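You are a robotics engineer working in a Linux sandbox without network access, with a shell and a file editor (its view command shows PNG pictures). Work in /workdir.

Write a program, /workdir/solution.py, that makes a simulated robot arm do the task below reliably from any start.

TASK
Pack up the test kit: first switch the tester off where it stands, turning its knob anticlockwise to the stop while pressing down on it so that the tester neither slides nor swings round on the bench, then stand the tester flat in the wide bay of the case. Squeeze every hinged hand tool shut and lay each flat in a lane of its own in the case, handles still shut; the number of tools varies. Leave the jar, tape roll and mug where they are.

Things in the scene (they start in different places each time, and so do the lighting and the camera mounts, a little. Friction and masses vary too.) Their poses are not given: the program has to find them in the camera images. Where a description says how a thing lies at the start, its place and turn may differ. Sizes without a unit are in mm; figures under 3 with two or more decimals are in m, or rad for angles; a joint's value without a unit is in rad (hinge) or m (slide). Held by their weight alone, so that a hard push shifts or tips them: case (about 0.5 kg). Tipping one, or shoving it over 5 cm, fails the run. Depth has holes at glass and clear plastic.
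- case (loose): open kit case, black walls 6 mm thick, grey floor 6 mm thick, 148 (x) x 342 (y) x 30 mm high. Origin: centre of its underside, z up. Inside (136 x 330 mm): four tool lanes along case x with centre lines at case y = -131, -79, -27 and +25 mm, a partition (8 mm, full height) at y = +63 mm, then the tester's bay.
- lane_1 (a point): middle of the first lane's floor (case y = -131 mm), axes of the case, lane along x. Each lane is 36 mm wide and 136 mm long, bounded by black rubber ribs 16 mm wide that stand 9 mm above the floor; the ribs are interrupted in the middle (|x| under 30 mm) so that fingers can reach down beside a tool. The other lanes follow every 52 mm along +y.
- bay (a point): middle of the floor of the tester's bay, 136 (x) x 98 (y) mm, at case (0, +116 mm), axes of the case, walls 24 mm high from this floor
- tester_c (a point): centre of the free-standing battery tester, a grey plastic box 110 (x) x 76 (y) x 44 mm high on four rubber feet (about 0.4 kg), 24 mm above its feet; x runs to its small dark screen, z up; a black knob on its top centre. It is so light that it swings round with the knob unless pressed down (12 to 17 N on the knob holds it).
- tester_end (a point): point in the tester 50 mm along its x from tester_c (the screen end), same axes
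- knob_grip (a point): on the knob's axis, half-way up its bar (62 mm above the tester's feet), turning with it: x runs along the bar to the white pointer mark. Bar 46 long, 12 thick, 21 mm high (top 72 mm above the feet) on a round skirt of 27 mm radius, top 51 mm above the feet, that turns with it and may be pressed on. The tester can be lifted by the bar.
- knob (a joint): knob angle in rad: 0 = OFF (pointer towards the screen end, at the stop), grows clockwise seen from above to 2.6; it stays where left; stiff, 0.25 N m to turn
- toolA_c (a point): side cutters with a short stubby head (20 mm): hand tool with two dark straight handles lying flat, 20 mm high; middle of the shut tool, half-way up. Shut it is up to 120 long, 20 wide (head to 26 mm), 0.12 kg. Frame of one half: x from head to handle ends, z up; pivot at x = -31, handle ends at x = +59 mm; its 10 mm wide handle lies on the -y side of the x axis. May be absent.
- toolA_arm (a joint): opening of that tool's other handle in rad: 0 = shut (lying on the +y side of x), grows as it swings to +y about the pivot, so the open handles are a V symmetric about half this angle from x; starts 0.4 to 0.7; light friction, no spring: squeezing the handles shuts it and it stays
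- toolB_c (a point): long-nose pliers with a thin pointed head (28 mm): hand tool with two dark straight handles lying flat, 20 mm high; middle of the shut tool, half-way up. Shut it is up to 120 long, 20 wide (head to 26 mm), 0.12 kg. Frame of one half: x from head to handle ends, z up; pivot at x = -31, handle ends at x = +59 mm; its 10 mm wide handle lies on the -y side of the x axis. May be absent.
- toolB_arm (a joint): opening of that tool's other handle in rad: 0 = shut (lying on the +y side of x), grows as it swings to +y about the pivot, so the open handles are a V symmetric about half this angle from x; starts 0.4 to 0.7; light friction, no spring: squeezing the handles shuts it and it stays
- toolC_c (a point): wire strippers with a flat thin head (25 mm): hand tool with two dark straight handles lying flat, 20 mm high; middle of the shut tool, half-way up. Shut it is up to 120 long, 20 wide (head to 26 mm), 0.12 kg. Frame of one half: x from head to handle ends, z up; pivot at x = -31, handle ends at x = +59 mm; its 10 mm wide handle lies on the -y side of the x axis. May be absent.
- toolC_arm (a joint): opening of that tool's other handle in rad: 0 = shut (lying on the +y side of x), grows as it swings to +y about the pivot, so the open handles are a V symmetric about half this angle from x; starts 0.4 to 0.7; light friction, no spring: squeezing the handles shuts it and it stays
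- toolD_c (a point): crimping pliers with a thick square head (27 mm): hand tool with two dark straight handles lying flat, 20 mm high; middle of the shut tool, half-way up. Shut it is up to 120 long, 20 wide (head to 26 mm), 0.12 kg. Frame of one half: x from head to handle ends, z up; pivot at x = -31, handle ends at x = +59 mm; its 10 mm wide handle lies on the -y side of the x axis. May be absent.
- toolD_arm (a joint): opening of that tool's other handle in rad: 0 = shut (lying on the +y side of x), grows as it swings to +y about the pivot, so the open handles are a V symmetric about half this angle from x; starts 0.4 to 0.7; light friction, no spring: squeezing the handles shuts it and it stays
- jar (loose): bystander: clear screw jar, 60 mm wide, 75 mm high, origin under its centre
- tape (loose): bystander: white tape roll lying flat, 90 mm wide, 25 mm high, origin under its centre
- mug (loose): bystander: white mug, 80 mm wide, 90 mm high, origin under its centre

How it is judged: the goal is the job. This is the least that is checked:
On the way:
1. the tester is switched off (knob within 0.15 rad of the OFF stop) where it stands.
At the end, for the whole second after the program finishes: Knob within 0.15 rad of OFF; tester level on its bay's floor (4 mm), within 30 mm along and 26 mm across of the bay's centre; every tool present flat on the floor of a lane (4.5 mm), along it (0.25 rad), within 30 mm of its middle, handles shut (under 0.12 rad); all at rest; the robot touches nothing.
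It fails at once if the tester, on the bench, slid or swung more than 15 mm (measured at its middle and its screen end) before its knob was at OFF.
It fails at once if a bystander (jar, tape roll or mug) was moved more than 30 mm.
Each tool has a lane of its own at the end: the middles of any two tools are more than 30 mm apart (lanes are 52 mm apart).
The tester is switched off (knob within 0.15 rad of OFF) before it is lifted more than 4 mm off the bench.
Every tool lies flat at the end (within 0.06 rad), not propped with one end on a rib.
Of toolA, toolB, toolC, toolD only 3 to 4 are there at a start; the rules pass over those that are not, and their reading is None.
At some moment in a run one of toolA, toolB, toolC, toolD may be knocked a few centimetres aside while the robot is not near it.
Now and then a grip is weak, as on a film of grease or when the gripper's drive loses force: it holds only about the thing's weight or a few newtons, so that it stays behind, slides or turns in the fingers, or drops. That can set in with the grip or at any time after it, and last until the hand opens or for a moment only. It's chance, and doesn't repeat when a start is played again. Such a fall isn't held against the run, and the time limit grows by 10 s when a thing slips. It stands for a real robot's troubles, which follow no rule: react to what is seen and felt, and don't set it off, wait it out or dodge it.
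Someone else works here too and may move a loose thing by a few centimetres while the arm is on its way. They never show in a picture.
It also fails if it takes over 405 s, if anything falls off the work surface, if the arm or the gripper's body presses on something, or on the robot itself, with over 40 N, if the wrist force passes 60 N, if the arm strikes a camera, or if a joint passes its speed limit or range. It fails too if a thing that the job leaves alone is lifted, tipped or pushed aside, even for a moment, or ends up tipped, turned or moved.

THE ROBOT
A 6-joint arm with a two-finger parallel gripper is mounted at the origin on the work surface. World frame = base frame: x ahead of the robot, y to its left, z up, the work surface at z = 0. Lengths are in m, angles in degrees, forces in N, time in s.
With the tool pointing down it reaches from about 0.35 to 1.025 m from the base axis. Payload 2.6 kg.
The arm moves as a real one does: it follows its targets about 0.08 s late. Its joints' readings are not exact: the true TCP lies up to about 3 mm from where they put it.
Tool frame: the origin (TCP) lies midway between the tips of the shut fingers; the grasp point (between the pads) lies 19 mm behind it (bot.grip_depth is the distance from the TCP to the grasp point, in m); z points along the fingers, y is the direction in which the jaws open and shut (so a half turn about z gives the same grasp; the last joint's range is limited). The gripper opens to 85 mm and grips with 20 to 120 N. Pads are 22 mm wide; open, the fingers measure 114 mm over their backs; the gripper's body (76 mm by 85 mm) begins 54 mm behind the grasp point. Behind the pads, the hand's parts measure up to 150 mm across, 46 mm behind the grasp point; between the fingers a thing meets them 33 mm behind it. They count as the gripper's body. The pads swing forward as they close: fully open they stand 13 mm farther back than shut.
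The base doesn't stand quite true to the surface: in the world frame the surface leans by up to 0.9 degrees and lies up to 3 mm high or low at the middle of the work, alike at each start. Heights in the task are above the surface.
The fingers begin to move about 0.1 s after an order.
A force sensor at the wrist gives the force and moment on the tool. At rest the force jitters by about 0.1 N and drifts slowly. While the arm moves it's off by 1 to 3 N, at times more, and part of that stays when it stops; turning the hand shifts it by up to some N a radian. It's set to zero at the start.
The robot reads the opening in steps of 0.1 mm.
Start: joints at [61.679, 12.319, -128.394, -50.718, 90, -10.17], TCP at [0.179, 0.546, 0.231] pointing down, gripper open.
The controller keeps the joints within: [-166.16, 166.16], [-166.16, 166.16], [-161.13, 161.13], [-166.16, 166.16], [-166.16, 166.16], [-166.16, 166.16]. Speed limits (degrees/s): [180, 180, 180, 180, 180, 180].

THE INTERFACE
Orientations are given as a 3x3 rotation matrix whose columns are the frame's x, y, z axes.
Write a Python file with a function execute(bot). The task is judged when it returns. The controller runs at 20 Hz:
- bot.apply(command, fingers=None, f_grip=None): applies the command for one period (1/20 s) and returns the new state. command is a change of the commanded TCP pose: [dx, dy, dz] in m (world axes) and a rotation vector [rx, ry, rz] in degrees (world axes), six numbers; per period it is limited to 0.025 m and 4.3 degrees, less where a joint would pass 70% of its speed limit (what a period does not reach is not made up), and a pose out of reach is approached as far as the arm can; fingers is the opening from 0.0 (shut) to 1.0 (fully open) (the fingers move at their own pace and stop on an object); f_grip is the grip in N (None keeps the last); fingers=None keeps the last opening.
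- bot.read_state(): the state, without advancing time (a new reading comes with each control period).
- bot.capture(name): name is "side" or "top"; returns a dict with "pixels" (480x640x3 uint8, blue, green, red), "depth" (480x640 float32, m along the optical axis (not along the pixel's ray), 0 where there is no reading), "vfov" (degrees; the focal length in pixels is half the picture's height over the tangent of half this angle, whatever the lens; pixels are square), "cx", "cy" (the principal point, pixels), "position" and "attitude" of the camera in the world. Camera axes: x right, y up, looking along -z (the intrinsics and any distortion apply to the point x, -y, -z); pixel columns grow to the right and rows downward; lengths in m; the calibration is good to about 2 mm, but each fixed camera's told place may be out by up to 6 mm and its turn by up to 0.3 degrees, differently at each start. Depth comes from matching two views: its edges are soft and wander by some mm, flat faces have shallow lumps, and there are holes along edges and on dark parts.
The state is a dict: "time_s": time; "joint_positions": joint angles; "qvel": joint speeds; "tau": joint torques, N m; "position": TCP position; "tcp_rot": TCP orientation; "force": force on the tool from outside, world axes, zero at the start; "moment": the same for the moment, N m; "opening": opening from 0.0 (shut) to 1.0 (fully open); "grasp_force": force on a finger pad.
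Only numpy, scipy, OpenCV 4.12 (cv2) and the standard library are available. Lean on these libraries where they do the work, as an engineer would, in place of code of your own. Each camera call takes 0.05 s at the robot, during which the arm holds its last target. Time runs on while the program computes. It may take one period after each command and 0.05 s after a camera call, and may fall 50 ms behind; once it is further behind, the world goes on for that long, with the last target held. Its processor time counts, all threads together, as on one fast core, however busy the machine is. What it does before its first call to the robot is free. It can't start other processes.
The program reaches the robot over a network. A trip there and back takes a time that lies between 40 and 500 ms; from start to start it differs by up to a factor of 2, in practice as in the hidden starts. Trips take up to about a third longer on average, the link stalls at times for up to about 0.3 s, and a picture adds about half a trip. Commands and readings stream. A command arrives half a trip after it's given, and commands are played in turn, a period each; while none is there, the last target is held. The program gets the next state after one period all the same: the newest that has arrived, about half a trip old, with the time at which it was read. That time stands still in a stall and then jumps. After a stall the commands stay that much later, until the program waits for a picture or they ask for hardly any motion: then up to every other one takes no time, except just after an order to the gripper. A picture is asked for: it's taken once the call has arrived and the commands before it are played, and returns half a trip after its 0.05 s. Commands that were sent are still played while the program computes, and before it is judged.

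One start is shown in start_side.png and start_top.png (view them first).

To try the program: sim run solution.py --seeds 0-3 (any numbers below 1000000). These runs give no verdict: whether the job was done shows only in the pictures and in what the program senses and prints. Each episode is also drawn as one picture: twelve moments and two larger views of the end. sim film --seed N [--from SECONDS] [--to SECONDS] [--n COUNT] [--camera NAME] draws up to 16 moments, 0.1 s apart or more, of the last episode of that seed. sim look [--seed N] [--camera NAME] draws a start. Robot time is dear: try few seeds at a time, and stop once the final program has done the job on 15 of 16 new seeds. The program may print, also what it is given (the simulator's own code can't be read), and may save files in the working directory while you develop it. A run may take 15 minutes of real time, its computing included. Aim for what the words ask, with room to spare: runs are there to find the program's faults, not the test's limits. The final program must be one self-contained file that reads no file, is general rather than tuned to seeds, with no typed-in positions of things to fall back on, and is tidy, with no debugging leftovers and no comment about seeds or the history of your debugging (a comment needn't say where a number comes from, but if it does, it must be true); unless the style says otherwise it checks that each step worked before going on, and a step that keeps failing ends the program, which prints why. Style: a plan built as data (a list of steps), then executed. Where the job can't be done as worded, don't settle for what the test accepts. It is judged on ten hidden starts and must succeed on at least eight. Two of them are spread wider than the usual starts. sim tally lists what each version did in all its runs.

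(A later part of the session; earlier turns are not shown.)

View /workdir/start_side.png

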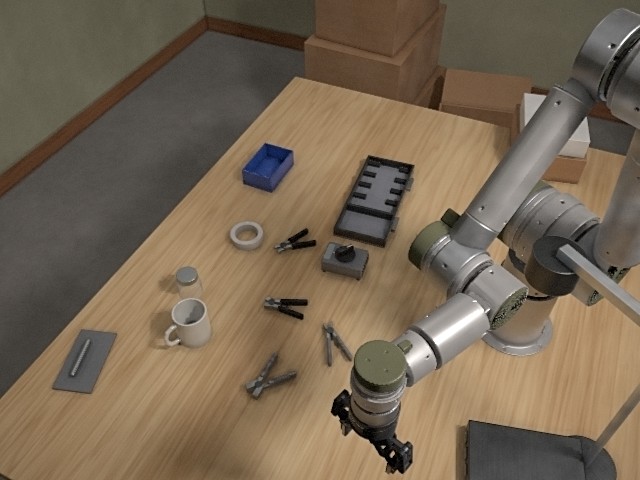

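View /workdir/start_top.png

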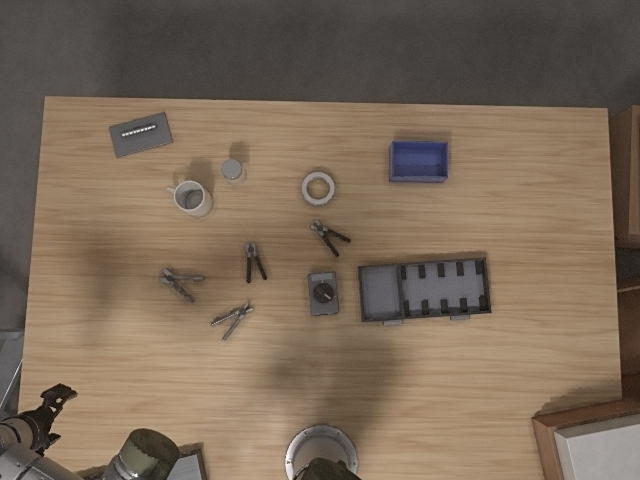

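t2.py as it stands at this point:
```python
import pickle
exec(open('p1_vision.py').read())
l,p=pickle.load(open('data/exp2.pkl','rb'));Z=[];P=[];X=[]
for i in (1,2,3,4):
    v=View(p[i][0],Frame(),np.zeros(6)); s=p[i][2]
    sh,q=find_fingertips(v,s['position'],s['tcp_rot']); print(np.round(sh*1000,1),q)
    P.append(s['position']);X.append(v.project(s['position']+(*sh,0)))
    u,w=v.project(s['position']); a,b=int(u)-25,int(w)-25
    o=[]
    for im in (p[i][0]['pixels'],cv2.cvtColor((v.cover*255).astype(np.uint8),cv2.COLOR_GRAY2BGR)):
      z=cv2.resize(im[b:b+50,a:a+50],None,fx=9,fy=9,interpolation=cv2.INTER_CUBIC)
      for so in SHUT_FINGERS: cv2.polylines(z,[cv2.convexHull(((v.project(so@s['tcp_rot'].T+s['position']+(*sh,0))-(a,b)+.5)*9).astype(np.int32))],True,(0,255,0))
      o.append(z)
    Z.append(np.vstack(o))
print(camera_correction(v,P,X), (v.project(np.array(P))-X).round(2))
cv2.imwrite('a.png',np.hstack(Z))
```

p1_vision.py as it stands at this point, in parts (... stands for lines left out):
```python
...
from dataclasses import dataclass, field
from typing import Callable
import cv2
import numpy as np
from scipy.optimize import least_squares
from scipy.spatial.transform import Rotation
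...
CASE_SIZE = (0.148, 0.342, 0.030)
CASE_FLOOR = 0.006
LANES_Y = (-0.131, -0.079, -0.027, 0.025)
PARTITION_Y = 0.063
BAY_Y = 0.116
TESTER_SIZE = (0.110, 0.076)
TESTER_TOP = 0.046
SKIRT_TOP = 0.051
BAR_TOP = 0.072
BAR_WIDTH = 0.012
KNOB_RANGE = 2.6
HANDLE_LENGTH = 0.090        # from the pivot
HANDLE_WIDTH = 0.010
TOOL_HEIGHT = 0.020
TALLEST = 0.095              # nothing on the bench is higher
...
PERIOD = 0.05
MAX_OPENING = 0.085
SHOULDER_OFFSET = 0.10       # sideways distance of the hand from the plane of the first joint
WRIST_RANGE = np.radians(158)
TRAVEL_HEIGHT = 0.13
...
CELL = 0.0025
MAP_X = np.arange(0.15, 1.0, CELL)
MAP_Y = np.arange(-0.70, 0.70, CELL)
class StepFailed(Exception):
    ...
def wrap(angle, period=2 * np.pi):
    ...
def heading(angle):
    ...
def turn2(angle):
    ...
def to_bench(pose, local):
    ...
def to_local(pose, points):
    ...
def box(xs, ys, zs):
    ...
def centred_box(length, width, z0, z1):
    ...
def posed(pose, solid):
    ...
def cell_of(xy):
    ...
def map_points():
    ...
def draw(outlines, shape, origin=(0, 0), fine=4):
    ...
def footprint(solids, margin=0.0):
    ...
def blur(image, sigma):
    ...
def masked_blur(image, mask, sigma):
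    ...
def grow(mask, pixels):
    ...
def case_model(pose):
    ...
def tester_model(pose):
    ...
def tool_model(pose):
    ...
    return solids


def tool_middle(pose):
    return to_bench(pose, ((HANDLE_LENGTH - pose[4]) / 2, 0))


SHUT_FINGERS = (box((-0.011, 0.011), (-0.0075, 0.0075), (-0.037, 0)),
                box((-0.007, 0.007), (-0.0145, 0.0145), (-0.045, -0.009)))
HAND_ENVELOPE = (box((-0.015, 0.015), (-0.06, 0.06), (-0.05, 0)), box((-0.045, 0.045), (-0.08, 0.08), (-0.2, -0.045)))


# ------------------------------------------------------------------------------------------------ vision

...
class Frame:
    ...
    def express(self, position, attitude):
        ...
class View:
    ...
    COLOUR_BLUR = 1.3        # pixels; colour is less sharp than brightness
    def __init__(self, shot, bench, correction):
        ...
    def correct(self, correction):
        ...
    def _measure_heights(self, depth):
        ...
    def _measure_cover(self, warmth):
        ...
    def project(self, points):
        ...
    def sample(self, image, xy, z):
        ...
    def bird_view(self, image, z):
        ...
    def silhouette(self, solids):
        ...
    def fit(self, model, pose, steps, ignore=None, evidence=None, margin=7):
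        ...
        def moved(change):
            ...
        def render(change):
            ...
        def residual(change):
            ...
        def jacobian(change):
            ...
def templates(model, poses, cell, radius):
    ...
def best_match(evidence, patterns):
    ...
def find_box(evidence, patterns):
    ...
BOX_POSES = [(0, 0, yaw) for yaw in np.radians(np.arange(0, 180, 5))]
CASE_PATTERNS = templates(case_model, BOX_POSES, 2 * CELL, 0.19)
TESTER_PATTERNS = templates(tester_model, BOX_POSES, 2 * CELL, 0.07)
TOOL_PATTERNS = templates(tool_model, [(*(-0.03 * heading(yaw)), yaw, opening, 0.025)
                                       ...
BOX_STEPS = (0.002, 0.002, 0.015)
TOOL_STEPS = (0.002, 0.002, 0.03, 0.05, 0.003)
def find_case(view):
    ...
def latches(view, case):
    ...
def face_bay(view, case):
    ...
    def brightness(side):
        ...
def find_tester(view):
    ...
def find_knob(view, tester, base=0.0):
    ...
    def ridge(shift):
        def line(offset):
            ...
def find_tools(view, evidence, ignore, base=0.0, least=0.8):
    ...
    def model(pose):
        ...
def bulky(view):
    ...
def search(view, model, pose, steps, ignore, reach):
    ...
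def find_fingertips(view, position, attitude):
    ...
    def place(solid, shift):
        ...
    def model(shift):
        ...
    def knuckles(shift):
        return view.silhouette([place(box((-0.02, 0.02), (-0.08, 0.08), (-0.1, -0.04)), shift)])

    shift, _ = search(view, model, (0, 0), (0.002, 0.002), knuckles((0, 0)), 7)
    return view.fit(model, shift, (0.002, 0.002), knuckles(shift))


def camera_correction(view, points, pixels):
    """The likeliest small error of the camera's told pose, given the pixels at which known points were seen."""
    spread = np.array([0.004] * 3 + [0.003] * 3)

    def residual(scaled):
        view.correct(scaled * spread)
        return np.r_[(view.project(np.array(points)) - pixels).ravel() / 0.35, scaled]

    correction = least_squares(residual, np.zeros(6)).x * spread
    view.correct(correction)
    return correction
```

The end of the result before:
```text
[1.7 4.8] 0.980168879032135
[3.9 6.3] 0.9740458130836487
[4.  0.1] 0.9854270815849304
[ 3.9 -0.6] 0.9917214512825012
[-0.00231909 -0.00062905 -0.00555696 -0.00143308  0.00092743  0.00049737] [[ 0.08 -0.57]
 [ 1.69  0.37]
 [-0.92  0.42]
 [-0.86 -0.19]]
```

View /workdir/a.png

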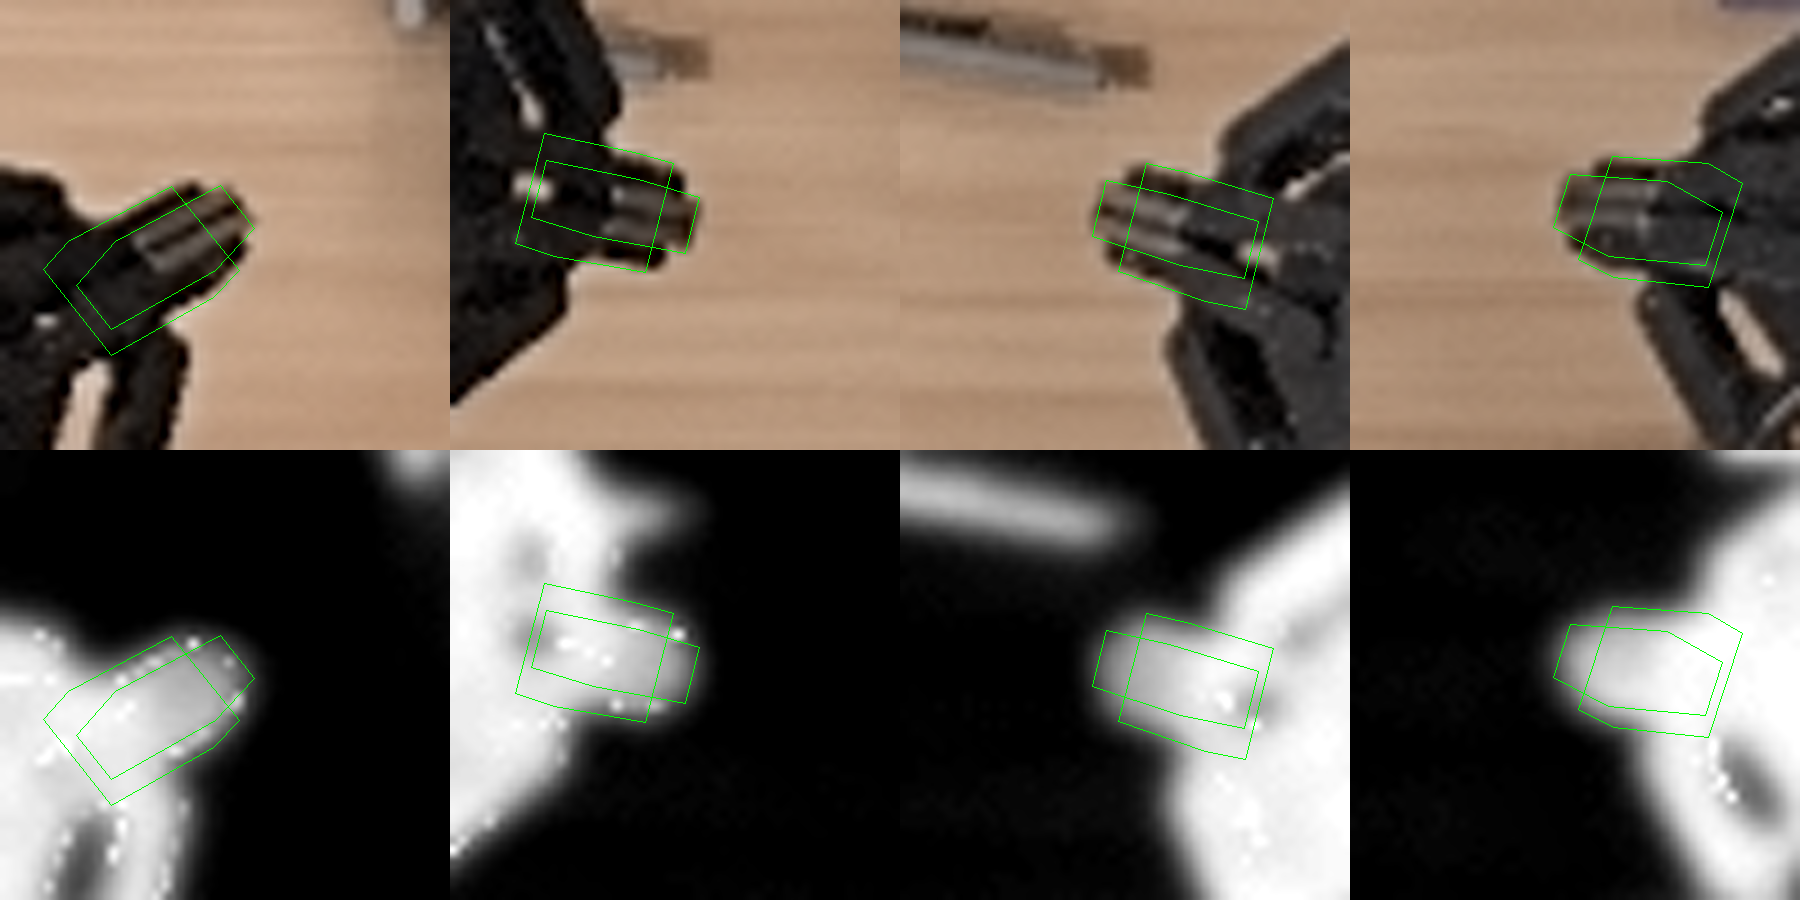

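```bash
cd /workdir; python3 - <<'E'
s=open('p1_vision.py').read()
a=s.index("def camera_correction")
s=s[:a]+'''def camera_correction(view, points, pixels, slack):
    """The likeliest small error of the camera's told pose, given the pixels at which known points were seen.

    All the points may be out by one unknown multiple of their slack vectors."""
    spread = np.array([0.004] * 3 + [0.003] * 3)

    def residual(scaled):
        view.correct(scaled[:6] * spread)
        seen = view.project(np.array(points) + scaled[6] * np.array(slack))
        return np.r_[(seen - pixels).ravel() / 0.35, scaled]

    best = least_squares(residual, np.zeros(7))
    print("DBG cam", best.x.round(2), (best.fun[:-7] * .35).round(2))
    if np.abs(best.fun).max() > 6:
        raise StepFailed("the sightings for the camera's calibration disagree")
    return best.x[:6] * spread
'''
s=s.replace("(-0.037, 0)),","(-0.037, -0.004)),").replace("(-0.045, -0.009)))","(-0.045, -0.013)))")
open('p1_vision.py','w').write(s)
E
cat > p2_arm.py <<'E'


# --------------------------------------------------------------------------------------------------- arm

def pointing_down(yaw):
    """The hand's attitude with its pads' width along yaw, so that the jaws shut across it."""
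    c, s = np.cos(yaw), np.sin(yaw)
    return np.array([[c, s, 0], [s, -c, 0], [0, 0, -1.0]])


def rotation_between(start, end):
    return Rotation.from_matrix(end @ start.T).as_rotvec()


def wrist_centre(xy):
    """The hand's yaw at which the last joint is in the middle of its range."""
    return np.arctan2(xy[1], xy[0]) - np.arcsin(SHOULDER_OFFSET / np.hypot(*xy[:2]))


def grip_yaw(xy, direction, near=None):
    """Of the yaws that line the hand up with a direction, the one within the wrist's range nearest another."""
    centre = wrist_centre(xy)
    options = centre + wrap(direction - centre, np.pi) + np.pi * np.array([-1, 0, 1])
    options = options[np.abs(options - centre) < WRIST_RANGE - 0.1]
    return options[np.abs(options - (centre if near is None else near)).argmin()]


class Arm:
    """Smooth and guarded moves in the bench frame. The readings lag the commands by up to half a second."""

    STIFFNESS = 12000.0      # N/m, of the hand against the bench

    def __init__(self, bot):
        self.bot = bot
        self.fingers, self.grip = None, None
        self.use_frame(Frame())

    def use_frame(self, bench):
        self.bench = bench
        self.read()
        self.goal, self.goal_attitude = self.position, self.attitude

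    def read(self, state=None):
        state = state or self.bot.read_state()
        self.time = state["time_s"]
        self.position, self.attitude = self.bench.express(state["position"], state["tcp_rot"])
        self.force, self.moment = state["force"] @ self.bench.rotation, state["moment"] @ self.bench.rotation
        self.opening = state["opening"] * MAX_OPENING
        self.joints = np.radians(state["joint_positions"])
        self.still = np.abs(state["qvel"]).max() < 0.5

    @property
    def yaw(self):
        """The commanded yaw, counted on through whole turns as the last joint is."""
        rough = self.joints[0] - self.joints[5]
        return rough + wrap(np.arctan2(self.goal_attitude[1, 0], self.goal_attitude[0, 0]) - rough)

    def step(self, position=None, attitude=None):
        """Command a pose for one period. Tells whether a new reading came."""
        position = self.goal if position is None else np.array(position, float)
        attitude = self.goal_attitude if attitude is None else attitude
        shift = self.bench.rotation @ (position - self.goal)
        turn = self.bench.rotation @ rotation_between(self.goal_attitude, attitude)
        self.goal, self.goal_attitude = position, attitude
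        before = self.time
        self.read(self.bot.apply(np.r_[shift, np.degrees(turn)], self.fingers, self.grip))
        return self.time > before

    def wait(self, seconds):
        for _ in range(round(seconds / PERIOD)):
            self.step()

    def settle(self):
        """Wait until the commands are played and the arm is at rest."""
        self.wait(0.35)
        calm = 0
        for _ in range(50):
            if self.step():
                calm = calm + 1 if self.still else 0
            if calm >= 3:
                break

    def mean_load(self):
        """Force and moment, averaged over a moment."""
        loads = []
        for _ in range(4):
            self.step()
            loads.append(np.r_[self.force, self.moment])
        return np.mean(loads, 0)

    def _follow(self, path, seconds):
        count = max(int(np.ceil(seconds / PERIOD)), 2)
        for share in (1 - np.cos(np.pi * np.arange(1, count + 1) / count)) / 2:
            self.step(*path(share))

    def line(self, position, attitude=None, speed=0.15):
        """Move straight, at about a mean speed."""
        start, start_attitude = self.goal, self.goal_attitude
        shift = np.array(position) - start
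        turn = np.zeros(3) if attitude is None else rotation_between(start_attitude, attitude)
        length = np.linalg.norm(shift)
        self._follow(lambda a: (start + a * shift, Rotation.from_rotvec(a * turn).as_matrix() @ start_attitude),
                     max(length / speed, np.sqrt(length / speed * 0.7), np.linalg.norm(turn) / 0.75))

    def to_height(self, z, speed=0.15):
        self.line((*self.goal[:2], z), speed=speed)

    def travel(self, xy, z, yaw, speed=0.28):
        """Swing round the base to a place, pointing down."""
        start = np.array([np.hypot(*self.goal[:2]), np.arctan2(self.goal[1], self.goal[0]), self.goal[2], self.yaw])
        change = np.array([np.hypot(*xy), np.arctan2(xy[1], xy[0]), z, yaw]) - start
        length = np.linalg.norm(change[:3] * (1, max(start[0], start[0] + change[0]), 1))

        def path(share):
            radius, bearing, height, hand_yaw = start + share * change
            return (*(radius * heading(bearing)), height), pointing_down(hand_yaw)

        self._follow(path, max(length / speed, np.sqrt(length / speed), abs(change[3]) / 0.85))

    def trim(self, tolerance=0.0006):
        """Come to rest and take out what is left between the commanded and the measured pose."""
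        goal, attitude = self.goal, self.goal_attitude
        for _ in range(3):
            self.settle()
            if np.linalg.norm(self.position - goal) < tolerance:
                return
            self.goal, self.goal_attitude = self.position, self.attitude
            self.line(goal, attitude)
        self.settle()
        if np.linalg.norm(self.position - goal) > 0.004:
            self.goal, self.goal_attitude = self.position, self.attitude
            raise StepFailed("the arm does not reach its goal")

    def feel_down(self, z, lead, limit, zero):
        """Go down to a height, never commanding more than lead beyond the last reading, which bounds the force
        of a contact. Stops and eases off if the upward force rises by limit above zero; tells whether it did."""
        lag = self.position[2] - self.goal[2]
        arrived = 0
        while self.force[2] - zero < limit:
            room = lead - (self.position[2] - self.goal[2] - lag)
            drop = min(max(min(room, lead / 8), 0.00003), self.goal[2] - z)
            if self.step(self.goal - (0, 0, drop)) and drop < 1e-7:
                arrived += 1
                if arrived > 12 or (arrived > 3 and self.position[2] - lag < z + 0.0004):
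                    return False
        self.step((*self.goal[:2], max(self.goal[2], self.position[2] - lag - limit / self.STIFFNESS)))
        return True

    def set_fingers(self, width, grip=None):
        self.fingers = float(np.clip(width / MAX_OPENING, 0, 1))
        self.grip = grip or self.grip

    def move_fingers(self, width, grip=None, speed=0.06):
        """Open or shut the fingers gently and wait until they stop."""
        for passing in np.linspace(self.opening, width, int(abs(width - self.opening) / speed / PERIOD) + 2)[1:]:
            self.set_fingers(passing, grip)
            self.step()
        self.wait(0.35)
        history = []
        for _ in range(40):
            if self.step():
                history.append(self.opening)
            if len(history) >= 4 and np.ptp(history[-4:]) < 0.00025:
                break
E
cat > p3_job.py <<'E'


# ------------------------------------------------------------------------------------------------- scene

@dataclass
class Tool:
    pose: np.ndarray
    base: float = 0.0        # height of its underside
    lane: int | None = None  # the lane in which it is properly stowed

    def solids(self, pose=None):
        return [s + (0, 0, self.base) for s in tool_model(self.pose if pose is None else pose)]


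@dataclass
class Scene:
    """What one look from above found."""
    view: View
    case: np.ndarray
    tester: np.ndarray
    tester_base: float
    tools: list

    def tester_solids(self, pose=None):
        return [s + (0, 0, self.tester_base) for s in tester_model(self.tester if pose is None else pose)]

    def obstacles(self, without=None):
        """Points (x, y, top) of everything on the bench but one tool or the tester."""
        length, width, height = CASE_SIZE
        tops = np.zeros((len(MAP_X), len(MAP_Y)))
        known = case_model(self.case) + self.tester_solids() + [s for t in self.tools for s in t.solids()]
        unknown = ~grow(self.view.silhouette(known), 3) & ~self.view.hidden
        tops[self.view.bird_view(self.view.cover * unknown, 0.012) > 0.55] = 0.03
        tops[footprint(case_model(self.case))] = height
        tops[footprint([posed(self.case, centred_box(length - 0.016, width - 0.016, 0, 0))])] = CASE_FLOOR
        tops[footprint([posed(self.case, centred_box(length, 0.006, 0, 0) + (0, PARTITION_Y, 0))])] = height
        for x in (-0.049, 0.049):
            for y in np.arange(5) * 0.052 + LANES_Y[0] - 0.026:
                rib = footprint([posed(self.case, centred_box(0.036, 0.014, 0, 0) + (x, y, 0))])
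                tops[rib] = np.maximum(tops[rib], CASE_FLOOR + 0.009)
        for tool in self.tools:
            if tool is not without:
                tops[footprint(tool.solids())] = tool.base + TOOL_HEIGHT
        if without is not self.tester:
            tops[footprint(self.tester_solids())] = self.tester_base + SKIRT_TOP
            tops[footprint([posed(self.tester, centred_box(0.046, 0.04, 0, 0))])] = self.tester_base + BAR_TOP
        tall = self.view.points[unknown & self.view.valid & (self.view.height > 0.045)]
        tall = tall[np.abs(tall[:, 2] - 0.07) < 0.04]
        return np.vstack([np.c_[map_points()[tops > 0], tops[tops > 0]],
                          np.c_[tall[:, :2], np.full(len(tall), TALLEST)]])

    def free_spots(self, clearance):
        """Points within easy reach that have bare bench all round."""
        busy = self.view.bird_view((self.view.cover > 0.5) | (np.abs(self.view.height) > 0.02), 0) > 0.3
        room = cv2.distanceTransform((~busy).astype(np.uint8), cv2.DIST_L2, 5) * CELL
        points = map_points()
        radius = np.linalg.norm(points, axis=2)
        spots = points[(room > clearance) & (radius > 0.46) & (radius < 0.80) & (np.abs(points[..., 1]) < points[..., 0] * 1.2)]
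        if not len(spots):
            raise StepFailed("there is no free spot on the bench")
        return spots


def nearest(points, to):
    return points[np.linalg.norm(points - to, axis=1).argmin()]


def hand_clearance(obstacles, grasp, z, opening):
    """The least sideways gap between some obstacles and the hand, its tips at height z at a pose (x, y, yaw)."""
    local = np.abs(to_local(grasp, obstacles[:, :2]))
    rise = obstacles[:, 2] - z
    gap = np.inf
    for height, half_x, inner_y, outer_y in ((0.0, 0.012, opening / 2, opening / 2 + 0.0145),
                                             (0.038, 0.020, 0.0, opening / 2 + 0.030),
                                             (0.055, 0.020, 0.0, 0.065 + 0.01 * opening / MAX_OPENING),
                                             (0.070, 0.038, 0.0, 0.043)):
        x, y = local[rise > height].T
        outside = np.c_[x - half_x, np.maximum(y - outer_y, inner_y - y)]
        gaps = np.linalg.norm(np.maximum(outside, 0), axis=1) + np.minimum(outside.max(1), 0)
        gap = min(gap, gaps.min(initial=np.inf))
    return gap


@dataclass
class Grasp:
    tool: Tool
    pose: np.ndarray         # x, y, yaw of the hand
    z: float
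    opening: float
    along: float             # from the tool's middle towards the handle ends
    merit: float


def plan_grasp(scene, tool):
    """The grasp across a tool that keeps best clear of its neighbours, near its middle if that can be."""
    obstacles = scene.obstacles(without=tool)
    middle = tool_middle(tool.pose)
    obstacles = obstacles[np.linalg.norm(obstacles[:, :2] - middle, axis=1) < 0.14]
    z = tool.base + 0.0035
    half_angle = tool.pose[3] / 2
    grasps = []
    for along in (0.0, -0.005, 0.005, 0.010, -0.020, -0.030, 0.020, 0.030, 0.040):
        reach = (HANDLE_LENGTH - tool.pose[4]) / 2 + along + 0.012
        width = max(2 * (reach * np.tan(half_angle) + HANDLE_WIDTH / np.cos(half_angle)), 0.03 * (along < -0.01))
        for play in (0.009, 0.006, 0.004):
            if width + 2 * play > MAX_OPENING:
                continue
            for aside in (0.0, -0.003, 0.003):
                pose = np.r_[middle + turn2(tool.pose[2]) @ (along, aside), tool.pose[2]]
                gap = min(hand_clearance(obstacles, pose, z, width + 2 * play), play - abs(aside))
                merit = gap - 0.1 * abs(along) - 0.004 * (abs(along) > MAX_OFF_MIDDLE)
                grasps.append(Grasp(tool, pose, z, width + 2 * play, along, merit))
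    return max(grasps, key=lambda grasp: grasp.merit)


MAX_OFF_MIDDLE = 0.012       # farther from a tool's middle, the fingers would come down on the ribs


# --------------------------------------------------------------------------------------------------- job

class Job:
    """The skills that the plan's steps use, and what is known so far."""

    def __init__(self, bot):
        self.bot = bot
        self.arm = Arm(bot)
        self.park = self.arm.position.copy()
        self.corrections = {"top": np.zeros(6), "side": np.zeros(6)}
        self.case = None
        self.scene = None
        self.stop_felt = False

    # Looking

    def look(self, camera, frames=1):
        shots = [self.bot.capture(camera) for _ in range(frames)]
        self.arm.read()
        depths = np.array([shot["depth"] for shot in shots])
        shot = dict(shots[0], depth=depths.sum(0) / np.maximum((depths > 0).sum(0), 1).astype(np.float32))
        return View(shot, self.arm.bench, self.corrections[camera])

    def rise(self):
        if self.arm.goal[2] < TRAVEL_HEIGHT - 0.001:
            self.arm.to_height(TRAVEL_HEIGHT)

    def withdraw(self, speed=0.28):
        """Take the arm out of the top camera's way."""
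        self.rise()
        if np.linalg.norm(self.arm.goal - self.park) > 0.01:
            wrist = np.clip(self.arm.yaw - wrist_centre(self.arm.goal), -1.2, 1.2)
            self.arm.travel(self.park[:2], self.park[2], wrist_centre(self.park) + wrist, speed)

    def find_case(self, view):
        case = find_case(view)
        if self.case is None:
            case = face_bay(view, case)
        else:
            case[2] = self.case[2] + wrap(case[2] - self.case[2], np.pi)
        self.case = case
        return case

    def survey(self):
        """The scene from above; it is looked at anew whenever the arm has been at work."""
        if self.scene is None:
            self.withdraw()
            view = self.look("top", 2)
            case = self.find_case(view)
            tester = find_tester(view)
            base = CASE_FLOOR if (np.abs(to_local(case, tester[:2])) < np.array(CASE_SIZE[:2]) / 2).all() else 0.0
            scene = Scene(view, case, tester, base, [])
            if not base:
                scene.tester, _ = view.fit(tester_model, tester, BOX_STEPS, view.hidden | grow(view.silhouette(case_model(case)), 2))
            ignore = grow(view.silhouette(case_model(case) + scene.tester_solids()), 3) | bulky(view)
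            scene.tools = [Tool(pose) for pose in find_tools(view, view.cover, ignore)]
            self.scene = scene
            print("DBG survey", round(self.arm.time, 1), case.round(4), scene.tester.round(4), [t.pose.round(3).tolist() for t in scene.tools])
        return self.scene

    def take_scene(self):
        """The scene, for work that is about to change it."""
        scene, self.scene = self.survey(), None
        return scene

    def has_moved(self, model, pose, steps):
        """Whether the side camera, looking under the hand, misses a thing at its place."""
        view = self.look("side")
        hand = [solid @ self.arm.goal_attitude.T + self.arm.goal for solid in HAND_ENVELOPE]
        seen, quality = search(view, model, pose, steps, view.hidden | view.silhouette(hand), 22)
        shift = np.linalg.norm(np.vstack(model(seen)) - np.vstack(model(pose)), axis=1).mean()
        print("DBG side", round(self.arm.time, 1), round(shift, 4), round(quality, 2), (seen - pose).round(4))
        return shift > 0.007 or quality < 0.6

    # Calibration

    def calibrate(self):
        """Touch the bench at three spots to find its plane, and show the top camera the fingertips there."""
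        arm = self.arm
        arm.set_fingers(0, 40)
        scene = self.take_scene()
        spots = scene.free_spots(0.07)
        left = max([scene.tester[:2]] + [tool.pose[:2] for tool in scene.tools], key=lambda xy: xy[1])
        first, last = nearest(spots, left), nearest(spots, scene.case[:2])
        normal = heading(np.arctan2(*(last - first)[::-1]) + np.pi / 2)
        middle = nearest(spots[np.abs((spots - first) @ normal) > 0.15], (first + last) / 2)
        slope = scene.view.plane[:2]
        touches, sightings = [], []
        for spot in (first, middle, last):
            anchor = touches[-1] if touches else np.array([*(first + last) / 2, 0])
            touches.append(self.touch_bench(spot, anchor[2] + slope @ (spot - anchor[:2]), 0.006 if touches else 0.010))
            sightings += self.show_fingertips(scene.view, spot)
        if len(sightings) < 2:
            raise StepFailed("the top camera does not make out the fingertips")
        self.corrections["top"] = camera_correction(scene.view, *zip(*sightings))
        up = np.cross(touches[1] - touches[0], touches[2] - touches[0])
        up *= np.sign(up[2]) / np.linalg.norm(up)
        print("DBG plane", np.round(touches, 4), up, slope)
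        if up[2] < np.cos(np.radians(2)):
            raise StepFailed("the touches do not lie on a level bench")
        self.withdraw()
        arm.settle()
        arm.use_frame(Frame(Rotation.align_vectors([up], [(0, 0, 1)])[0].as_matrix(), up * (up @ touches[0])))
        self.park = arm.goal
        self.calibrate_side()

    def touch_bench(self, spot, expected, doubt):
        arm = self.arm
        arm.travel(spot, TRAVEL_HEIGHT, wrist_centre(spot) + np.pi / 2)
        arm.to_height(expected + doubt)
        arm.settle()
        if not arm.feel_down(expected - doubt - 0.004, 0.0018, 3.0, arm.mean_load()[2]):
            raise StepFailed("the fingers do not meet the bench")
        touch = arm.position.copy()
        arm.to_height(0.105)
        return touch

    def show_fingertips(self, view, spot):
        """Tip the hand sideways so that the camera sees its fingertips against the bare bench at a spot.
        Returns sightings: the tips' place, their pixel, and the direction in which their model is in doubt."""
        arm = self.arm
        ray = view.position - (*spot, 0)
        place = np.array([*spot, 0]) + ray * 0.11 / ray[2]
        outward = wrist_centre(place)
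        slant = np.arctan2(ray[:2] @ heading(outward + np.pi / 2), ray[2])
        level = pointing_down(outward + np.pi / 2)
        sightings = []
        for tilt in np.radians([-40, 40]) - slant:
            if abs(tilt) > np.radians(46):
                continue
            arm.line(place, Rotation.from_rotvec([*(tilt * heading(outward)), 0]).as_matrix() @ level)
            arm.settle()
            view = self.look("top")
            shift, quality = find_fingertips(view, arm.position, arm.attitude)
            print("DBG tips", place.round(3), round(tilt, 2), shift.round(4), round(quality, 2), np.degrees(arm.joints).round())
            if quality > 0.9:
                sightings.append((arm.position, view.project(arm.position + (*shift, 0)), 0.002 * arm.attitude[:, 2]))
        arm.goal, arm.goal_attitude = arm.position, arm.attitude
        arm.line((*place[:2], TRAVEL_HEIGHT), level)
        return sightings

    def calibrate_side(self):
        """Bring the side camera into agreement with the top one on the things that both see."""
        scene = self.survey()
        view = self.look("side")
        things = [(case_model, scene.case, BOX_STEPS), (tester_model, scene.tester, BOX_STEPS)]
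        things += [(tool_model, tool.pose, TOOL_STEPS[:3] + (0, 0)) for tool in scene.tools]
        points, shifts = [], []
        for model, pose, steps in things:
            seen, quality = search(view, model, pose, steps, view.hidden, 10)
            if quality > 0.8 and not (view.hidden & view.silhouette(model(pose))).any():
                points.append(np.vstack(model(pose)).mean(0))
                shifts.append(np.vstack(model(seen)).mean(0) - points[-1])
        if not points:
            raise StepFailed("the side camera sees none of the things")
        points, shifts = np.array(points), np.array(shifts)
        distances = np.linalg.norm(shifts[:, None] - shifts, axis=2)
        agree = distances[distances.sum(1).argmin()] < 0.008
        self.corrections["side"] = camera_correction(view, points[agree], view.project(points + shifts)[agree],
                                                     np.zeros(3))

    # The tester

    def hover_over(self, locate, height):
        """Bring the hand over a thing, starting anew if it was moved meanwhile.

        locate(scene) gives the hand's pose (x, y, yaw), the thing's model, pose and fitting steps, and a result."""
        previous = None
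        while True:
            scene = self.take_scene()
            hand, model, pose, steps, result = locate(scene)
            self.arm.travel(hand[:2], height, hand[2])
            confirmed = previous is not None and np.linalg.norm(previous - pose[:2]) < 0.004
            if confirmed or not self.has_moved(model, pose, steps):
                return scene, result
            previous = pose[:2]

    def straddle_bar(self, skirt):
        """Lower the open fingers on both sides of the knob's bar, to just above the skirt."""
        arm = self.arm
        arm.to_height(skirt + BAR_TOP - SKIRT_TOP + 0.003)
        arm.trim()
        zero = arm.mean_load()[2]
        if arm.feel_down(skirt + 0.004, 0.003, 5.0, zero):
            raise StepFailed("the fingers came down on something beside the knob")
        return zero

    def switch_off(self):
        arm = self.arm

        def locate(scene):
            pointer, angle = find_knob(scene.view, scene.tester)
            start = grip_yaw(scene.tester[:2], pointer, wrist_centre(scene.tester) - angle / 2)
            return (*scene.tester[:2], start), tester_model, scene.tester, BOX_STEPS, start + angle

        arm.set_fingers(0.036, 20)
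        self.stop_felt = False
        _, off_yaw = self.hover_over(locate, 0.17)
        self.straddle_bar(SKIRT_TOP)
        arm.trim()
        arm.move_fingers(0.019)
        zero = arm.mean_load()
        if not arm.feel_down(SKIRT_TOP - 0.006, 0.0012, 7.0, zero[2]):
            raise StepFailed("the fingers do not meet the knob's skirt")
        print("DBG skirt", arm.position.round(4), (arm.force - zero[:3]).round(1))
        arm.settle()
        arm.move_fingers(0, 60, speed=0.03)
        print("DBG bar", round(arm.opening, 4), (arm.force - zero[:3]).round(1))
        if abs(arm.opening - BAR_WIDTH) > 0.004:
            raise StepFailed("the fingers do not shut on the knob's bar")
        self.stop_felt = self.turn_to_stop(off_yaw, zero)
        arm.to_height(arm.goal[2] + (arm.force[2] - zero[2]) / arm.STIFFNESS * 0.7)
        arm.move_fingers(0.034)

    def turn_to_stop(self, off_yaw, zero):
        """Turn the gripped knob anticlockwise, pressing it down all the while. Tells whether the stop was felt."""
        arm = self.arm
        press, rate, running = 15.0, 0.0, []
        last_yaw = min(off_yaw + 0.14, wrist_centre(arm.goal) + WRIST_RANGE)
        deadline = arm.time + 25
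        fresh = True
        while arm.yaw < last_yaw:
            pressing, torque = arm.force[2] - zero[2], zero[5] - arm.moment[2]
            left = off_yaw - arm.yaw
            if len(running) % 6 == 0: print("DBG turn", round(arm.time, 2), round(left, 3), (arm.force - zero[:3]).round(1), round(torque, 3), round(arm.opening, 4))
            if arm.opening > BAR_WIDTH + 0.005 or arm.time > deadline:
                raise StepFailed("the fingers lost their hold on the knob")
            if len(running) > 10 and left < 0.2 and torque > max(np.median(running[-40:]), 0.2) + 0.13:
                print("DBG stop", round(left, 3), round(torque, 3))
                arm.line(arm.goal, pointing_down(arm.yaw - 0.02))
                return True
            wanted = np.clip(left - 0.03, 0.06, 0.4) if pressing > 12 and fresh else 0.0
            rate = min(wanted, rate + 0.05)
            if rate:
                running.append(torque)
            lift = np.clip((pressing - press) / arm.STIFFNESS * 0.05, -0.00005, 0.0001) * fresh
            fresh = arm.step(arm.goal + (0, 0, lift), pointing_down(arm.yaw + rate * PERIOD))
        return False

    def knob_is_off(self):
        scene = self.survey()
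        _, angle = find_knob(scene.view, scene.tester, scene.tester_base)
        print("DBG knob", angle)
        return angle < (0.2 if self.stop_felt else 0.06)

    def stow_tester(self):
        arm = self.arm

        def locate(scene):
            pointer, _ = find_knob(scene.view, scene.tester, scene.tester_base)
            hand = (*scene.tester[:2], grip_yaw(scene.tester[:2], scene.tester[2]))
            return hand, scene.tester_solids, scene.tester, BOX_STEPS, None

        arm.set_fingers(0.036, 20)
        scene, _ = self.hover_over(locate, 0.17)
        self.straddle_bar(scene.tester_base + SKIRT_TOP)
        arm.move_fingers(0, 80)
        if abs(arm.opening - BAR_WIDTH) > 0.004:
            raise StepFailed("the fingers do not shut on the knob's bar")
        held = arm.goal[2] - scene.tester_base
        self.carry(scene.obstacles(without=scene.tester), held, 0.08, (0, BAY_Y), BAR_WIDTH)
        self.set_down(CASE_FLOOR + held, 0.036)

    def tester_is_stowed(self):
        scene = self.survey()
        print("DBG tester in bay", to_local(scene.case, scene.tester[:2]) - (0, BAY_Y))
        return scene.tester_base > 0

    # Carrying

    def check_held(self, width):
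        if self.arm.opening < width - 0.005:
            raise StepFailed("it slipped out of the fingers")

    def carry(self, obstacles, held, radius, target, width, flip=1):
        """Carry what is held, its underside that far below the fingertips, to above a point of the case."""
        arm = self.arm
        while True:
            xy = to_bench(self.case, target)
            yaw = grip_yaw(xy, self.case[2], arm.yaw)
            z = max(TRAVEL_HEIGHT - 0.02, held + 0.07)
            arm.to_height(z, speed=0.08)
            self.check_held(width)
            arm.travel(xy, z, yaw, speed=0.18)
            self.check_held(width)
            if not self.has_moved(case_model, self.case, BOX_STEPS):
                return
            self.withdraw(0.18)
            self.find_case(self.look("top"))

    def set_down(self, z, release):
        arm = self.arm
        arm.to_height(z + 0.029, speed=0.08)
        arm.trim()
        zero = arm.mean_load()[2]
        hit = arm.feel_down(z + 0.004, 0.003, 5.0, zero) or arm.feel_down(z - 0.004, 0.0016, 5.0, zero)
        print("DBG down", round(arm.time, 1), hit, round(arm.position[2] - z, 4), round(arm.opening, 4), to_local(self.case, arm.position[:2]).round(4))
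        arm.move_fingers(release, speed=0.04)
        arm.to_height(arm.goal[2] + 0.03, speed=0.06)

    # The tools

    def stow_tool(self, lane):
        arm = self.arm

        def locate(scene):
            grasp = max((plan_grasp(scene, tool) for tool in scene.tools if tool.lane is None), key=lambda g: g.merit)
            arm.set_fingers(grasp.opening, 20)
            hand = (*grasp.pose[:2], grip_yaw(grasp.pose[:2], grasp.pose[2]))
            return hand, grasp.tool.solids, grasp.tool.pose, TOOL_STEPS[:3] + (0, 0), grasp

        scene, grasp = self.hover_over(locate, 0.15)
        print("DBG grasp", grasp.tool.pose.round(3), grasp.opening, grasp.along, grasp.merit)
        arm.to_height(grasp.z + 0.019)
        arm.trim()
        zero = arm.mean_load()
        if arm.feel_down(grasp.z, 0.003, 4.0, zero[2]):
            raise StepFailed("the fingers came down on something beside the tool")
        arm.move_fingers(0, 40, speed=0.05)
        print("DBG shut", round(arm.opening, 4), (arm.mean_load() - zero).round(3))
        if not 0.016 < arm.opening < 0.0235:
            raise StepFailed("the handles are not shut between the fingers")
        direction = grasp.pose[2] - arm.yaw
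        self.carry(None, grasp.z - grasp.tool.base, 0.07, (0, LANES_Y[lane]), 0.02)
        print("DBG handles towards case x:", round(np.cos(arm.yaw + direction - self.case[2])), "lane", lane)
        self.set_down(CASE_FLOOR + grasp.z - grasp.tool.base, 0.030)


def execute(bot):
    job = Job(bot)
    job.calibrate()
    job.switch_off(); job.knob_is_off()
    job.stow_tester(); job.tester_is_stowed()
    for lane in range(len(job.survey().tools)):
        job.stow_tool(lane)
    job.survey()
E
cat > rec.py <<'E'


_execute = execute
def execute(bot):
    import pickle, os, traceback
    shots = []; log = []
    class P:
        def capture(s, n):
            c = bot.capture(n); shots.append((n, c, bot.read_state(), J[0].arm.bench.rotation, J[0].arm.bench.origin, J[0].corrections[n].copy())); return c
        def read_state(s): return bot.read_state()
        def apply(s, c, f=None, g=None):
            if HOOK: f, g = HOOK(J[0], f, g)
            r = bot.apply(c, f, g); log.append((J[0].arm.goal, f, r)); return r
    J = []
    init = Job.__init__
    def init2(s, b): J.append(s); init(s, b)
    Job.__init__ = init2
    try: _execute(P())
    except Exception: print(traceback.format_exc())
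    name = 'data/r%04d.pkl' % int(abs(shots[0][1]['position'][0]) * 1e7 % 10000)
    print('saved', name); pickle.dump((shots, log), open(name, 'wb'))
HOOK = None
E
cat p1_vision.py p2_arm.py p3_job.py rec.py > dev.py; time sim run dev.py --seeds 0
```

```text
seed 0: stopped at 241.30 s: the program stopped with an error, or used up its computing time (241.3 s, 4.87 s of it while the program computed)
  peaks (forces smoothed over 0.04 s; joint_speed as a share of its limit): {'wrist_N': 30.07, 'joint_speed': 0.58}; upsets: ['toolA knocked at 69.3 s']
  printed:
    Traceback (most recent call last):
      File "/workdir/dev.py", line 1085, in execute
        print('saved', name); pickle.dump((shots, log), open(name, 'wb'))
                              ~~~~~~~~~~~^^^^^^^^^^^^^^^^^^^^^^^^^^^^^^^^
    OSError: [Errno 27] File too large
    DBG survey 0.9 [ 0.5118 -0.2948  6.1642] [0.5528 0.164  0.7752] [[0.4, 0.249, 2.666, 0.66, 0.021], [0.434, 0.4, 0.469, 0.578, 0.02], [0.462, 0.094, 4.835, 0.587, 0.026], [0.502, 0.257, 1.646, 0.685, 0.017]]
    DBG tips [0.353 0.362 0.11 ] -0.37 [0.0036 0.0031] 0.98 [  44.   29. -140.  -75.   69.  -80.]
    DBG tips [ 0.505 -0.047  0.11 ] -0.71 [0.003  0.0037] 0.98 [   0.   30. -134.  -61.   51.  -68.]
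    DBG tips [ 0.505 -0.047  0.11 ] 0.68 [0.0046 0.0029] 0.99 [ -34.   27. -144.  -67.  127. -112.]
    DBG tips [ 0.376 -0.253  0.11 ] 0.5 [0.0043 0.0036] 0.99 [ -62.   26. -153.  -81.  117. -107.]
    DBG cam [-0.57 -0.47  0.21 -0.43  0.48 -0.2  -0.03] [ 0.   -0.02  0.13 -0.34 -0.15  0.31  0.05  0.08]
    DBG plane [[ 3.432e-01  4.010e-01  5.400e-03]
     [ 5.101e-01 -5.010e-02  1.000e-04]
     [ 3.675e-01 -2.776e-01  4.000e-04]] [ 0.01293861 -0.0068326   0.99989295] [-0.01301084  0.00805926]
    DBG survey 37.9 [ 0.5077 -0.2989  6.1641] [0.5483 0.1606 0.7749] [[0.396, 0.245, 2.668, 0.658, 0.021], [0.43, 0.395, 0.47, 0.576, 0.02], [0.457, 0.091, 4.837, 0.588, 0.027], [0.498, 0.253, 1.646, 0.682, 0.017]]
    DBG cam [ 0.56 -0.19  1.08 -0.92 -1.13 -0.43  0.  ] [ 0.11 -0.05  0.13 -0.43  0.07  0.21 -0.05  0.36 -0.27 -0.19]
    DBG side 43.6 0.0016 0.97 [-0.0005  0.0013 -0.0183]
    DBG skirt [0.5484 0.161  0.0511] [-5.7 -0.9  9.1]
    DBG bar 0.0107 [-10.6  -2.8  16.3]
    DBG turn 54.93 1.937 [-10.6  -2.8  16.3] -0.075 0.0107
    DBG turn 55.23 1.884 [-10.8  -2.7  16.4] -0.072 0.0107
    DBG turn 55.53 1.767 [-10.4  -2.8  16.1] 0.211 0.0107
    DBG turn 55.83 1.647 [-7.6 -0.8 13.7] 0.22 0.0107
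    DBG turn 58.23 1.544 [-3.6  1.4 12.7] 0.223 0.0107
    DBG turn 58.53 1.477 [-5.1  1.4 14.2] 0.216 0.0107
    DBG turn 58.83 1.357 [-4.4  1.9 14.2] 0.221 0.0107
    DBG turn 59.13 1.237 [-2.4  3.  13.3] 0.237 0.0107
    DBG turn 60.13 1.152 [-0.2  6.6 12.2] 0.221 0.0107
    DBG turn 60.43 1.084 [-1.1  6.5 13.5] 0.217 0.0107
    DBG turn 60.73 0.964 [-1.1  6.7 13.8] 0.217 0.0107
    DBG turn 61.03 0.844 [-0.4  8.1 13.3] 0.221 0.0107
    DBG turn 61.33 0.724 [ 0.2  9.8 13.3] 0.213 0.0107
    DBG turn 61.63 0.604 [ 0.1 10.9 13.1] 0.211 0.0107
    DBG turn 61.93 0.484 [-0.4 12.2 13.7] 0.201 0.0107
    DBG turn 62.23 0.368 [-1.2 13.8 14.5] 0.2 0.0107
    DBG turn 62.53 0.279 [-2.4 14.9 15.3] 0.185 0.0107
    DBG turn 62.83 0.213 [-3.6 15.5 15.7] 0.185 0.0107
    DBG turn 63.13 0.164 [-4.4 16.8 16.7] 0.175 0.0107
    DBG turn 63.43 0.129 [-5.6 17.  17.2] 0.173 0.0107
    DBG turn 63.73 0.103 [-5.8 16.9 17.3] 0.167 0.0107
    DBG turn 64.03 0.083 [-6.5 17.2 17.9] 0.166 0.0107
    DBG turn 64.33 0.065 [-7.2 16.9 18.5] 0.152 0.0107
    DBG turn 64.63 0.047 [-7.2 17.3 18.4] 0.166 0.0107
    DBG turn 64.93 0.029 [-7.3 17.5 18.7] 0.165 0.0107
    DBG turn 65.23 0.011 [-7.9 17.5 18.7] 0.154 0.0107
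    DBG turn 65.53 -0.007 [-8.1 17.8 19.2] 0.162 0.0107
    DBG turn 65.83 -0.025 [-8.4 17.7 19.6] 0.147 0.0107
    DBG stop -0.04 0.367
    DBG survey 71.1 [ 0.5077 -0.2989  6.1641] [0.5493 0.1601 0.7782] [[0.396, 0.244, 2.667, 0.655, 0.021], [0.43, 0.395, 0.472, 0.567, 0.02], [0.457, 0.09, 4.837, 0.59, 0.027], [0.478, 0.254, 1.589, 0.677, 0.016]]
    DBG knob 0.07962746276193156
    DBG side 74.3 0.0025 0.97 [-0.0015  0.002  -0.0125]
    DBG side 87.5 0.0021 0.96 [ 0.0002 -0.002  -0.0021]
    DBG down 96.7 True -0.0022 0.0101 [0.0003 0.1159]
    DBG survey 103.4 [ 0.5084 -0.2996  6.1597] [ 0.525 -0.185  0.   ] [[0.396, 0.244, 2.667, 0.654, 0.021], [0.431, 0.395, 0.47, 0.574, 0.02], [0.457, 0.091, 4.836, 0.585, 0.027], [0.478, 0.255, 1.585, 0.683, 0.017]]
    DBG tester in bay [ 0.00235702 -0.00027548]
    DBG side 107.2 0.0015 0.97 [-0.0004 -0.0013  0.0078  0.      0.    ]
    DBG grasp [0.396 0.244 2.667 0.654 0.021] 0.07079125370910523 0.0 0.009
    DBG shut 0.0184 [ 0.064  0.086  3.122  0.027  0.048 -0.   ]
    DBG side 121.6 0.001 0.98 [0.0004 0.0001 0.005 ]
    DBG handles towards case x: -1 lane 0
    DBG down 130.4 True 0.0003 0.0184 [-0.0002 -0.1302]
    DBG survey 138.3 [ 0.5084 -0.2995  6.1599] [ 0.53   -0.185   3.0543] [[0.431, 0.395, 0.469, 0.575, 0.02], [0.457, 0.091, 4.836, 0.586, 0.027], [0.478, 0.255, 1.583, 0.686, 0.017]]
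    DBG side 141.2 0.0009 0.97 [ 0.0005 -0.0005  0.0218  0.      0.    ]
    DBG grasp [0.431 0.395 0.469 0.575 0.02 ] 0.06669759312239615 0.0 0.009
    DBG shut 0.0185 [ 2.00e-03 -2.23e-01  3.51e+00 -1.01e-01  5.40e-02  9.00e-03]
    DBG side 157.0 0.002 0.97 [ 0.0003 -0.0013  0.0083]
    DBG handles towards case x: 1 lane 1
    DBG down 165.6 True -0.0001 0.0185 [ 0.     -0.0778]
    DBG survey 173.2 [ 0.5084 -0.2996  6.1599] [ 0.53   -0.185   3.0543] [[0.457, 0.091, 4.837, 0.586, 0.027], [0.478, 0.255, 1.585, 0.684, 0.017]]
    DBG side 177.9 0.001 0.96 [ 0.0004 -0.0009 -0.0026  0.      0.    ]
    DBG grasp [0.457 0.091 4.837 0.586 0.027] 0.065160028957141 0.0 0.009
    DBG shut 0.0184 [ 1.020e-01  6.600e-02  4.365e+00 -4.000e-03  6.600e-02  5.000e-03]
    DBG side 191.6 0.0017 0.98 [ 0.0005 -0.0004  0.0089]
    DBG handles towards case x: 1 lane 2
    DBG down 200.2 True 0.0001 0.0184 [ 0.0006 -0.027 ]
    DBG survey 207.5 [ 0.5084 -0.2996  6.16  ] [ 0.525  -0.185   3.0543] [[0.478, 0.255, 1.585, 0.684, 0.017]]
    DBG side 210.1 0.0006 0.98 [-0.0005 -0.0002  0.0086  0.      0.    ]
    DBG grasp [0.478 0.255 1.585 0.684 0.017] 0.07380139752534984 0.0 0.009
    DBG shut 0.0185 [-1.320e-01 -2.980e-01  3.907e+00 -3.100e-02  3.000e-03  4.000e-03]
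    DBG side 224.7 0.0018 0.97 [ 0.0002 -0.0013  0.0066]
    DBG handles towards case x: 1 lane 3
    DBG down 234.2 True -0.0023 0.0185 [0.0004 0.0249]
    DBG survey 241.1 [ 0.5085 -0.2996  6.1598] [ 0.53   -0.185   3.0543] []
    saved data/r5225.pkl
seed 0 drawn, picture: /workdir/pics/film_15_0.png
1 run

real	5m29.066s
user	0m0.040s
sys	0m0.018s
```

View /workdir/pics/film_15_0.png

```bash
cd /workdir; ls -la data | tail -5; wc -l dev.py
```

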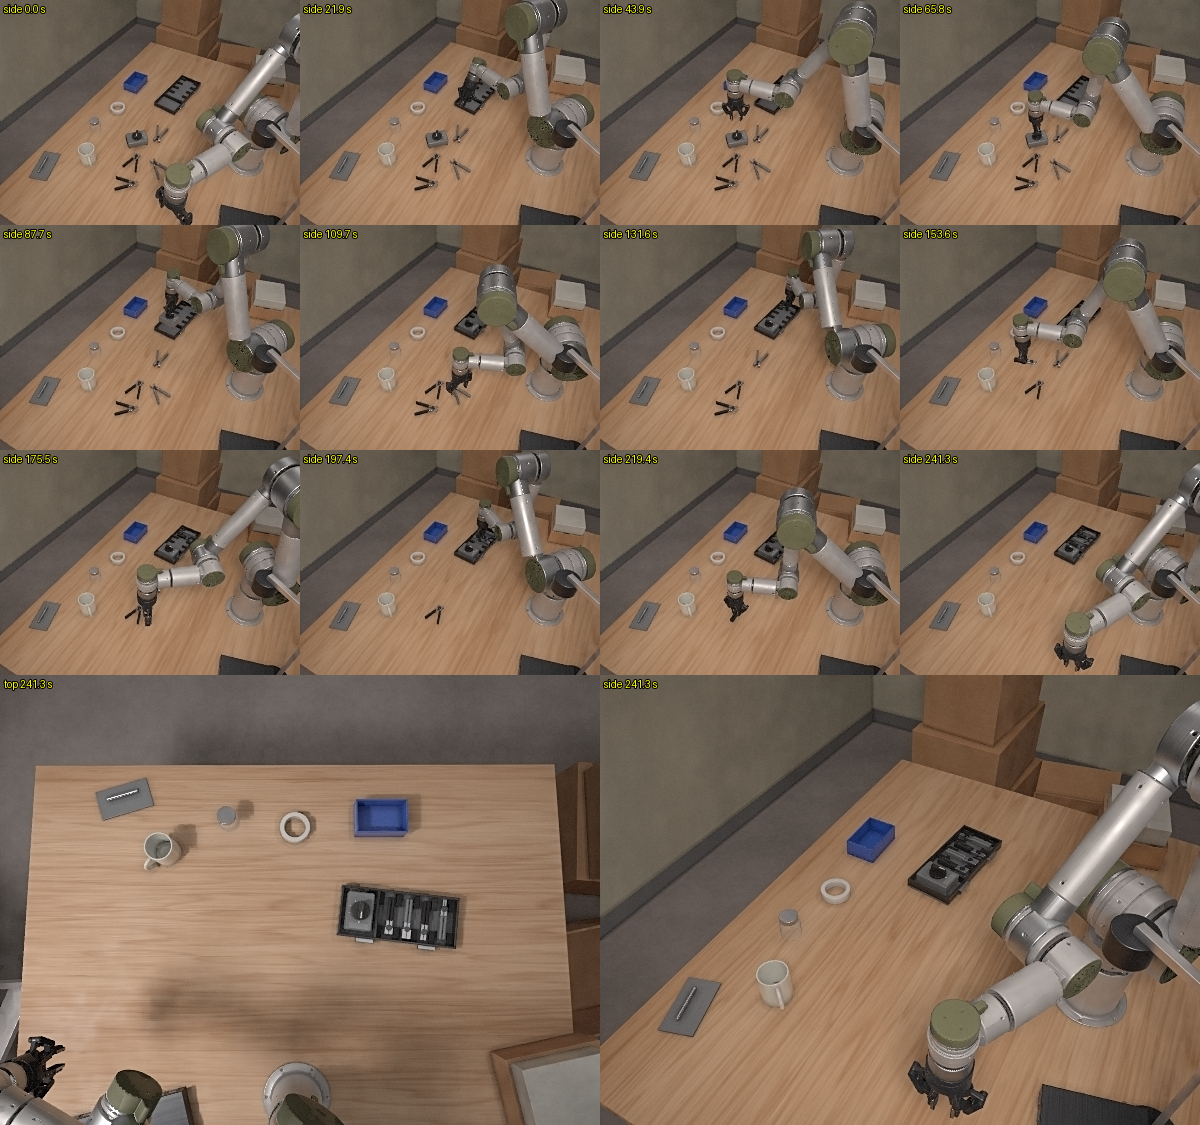

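```text
-rw-r--r-- 1 agent agent 17206468 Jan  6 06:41 g08_2721.pkl
-rw-r--r-- 1 agent agent 17206468 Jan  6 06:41 g09_2718.pkl
-rw-r--r-- 1 agent agent 17206468 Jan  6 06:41 g10_3848.pkl
-rw-r--r-- 1 agent agent 17206468 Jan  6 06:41 g11_3915.pkl
-rw-r--r-- 1 agent agent 67108864 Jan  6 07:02 r5225.pkl
1086 dev.py
```

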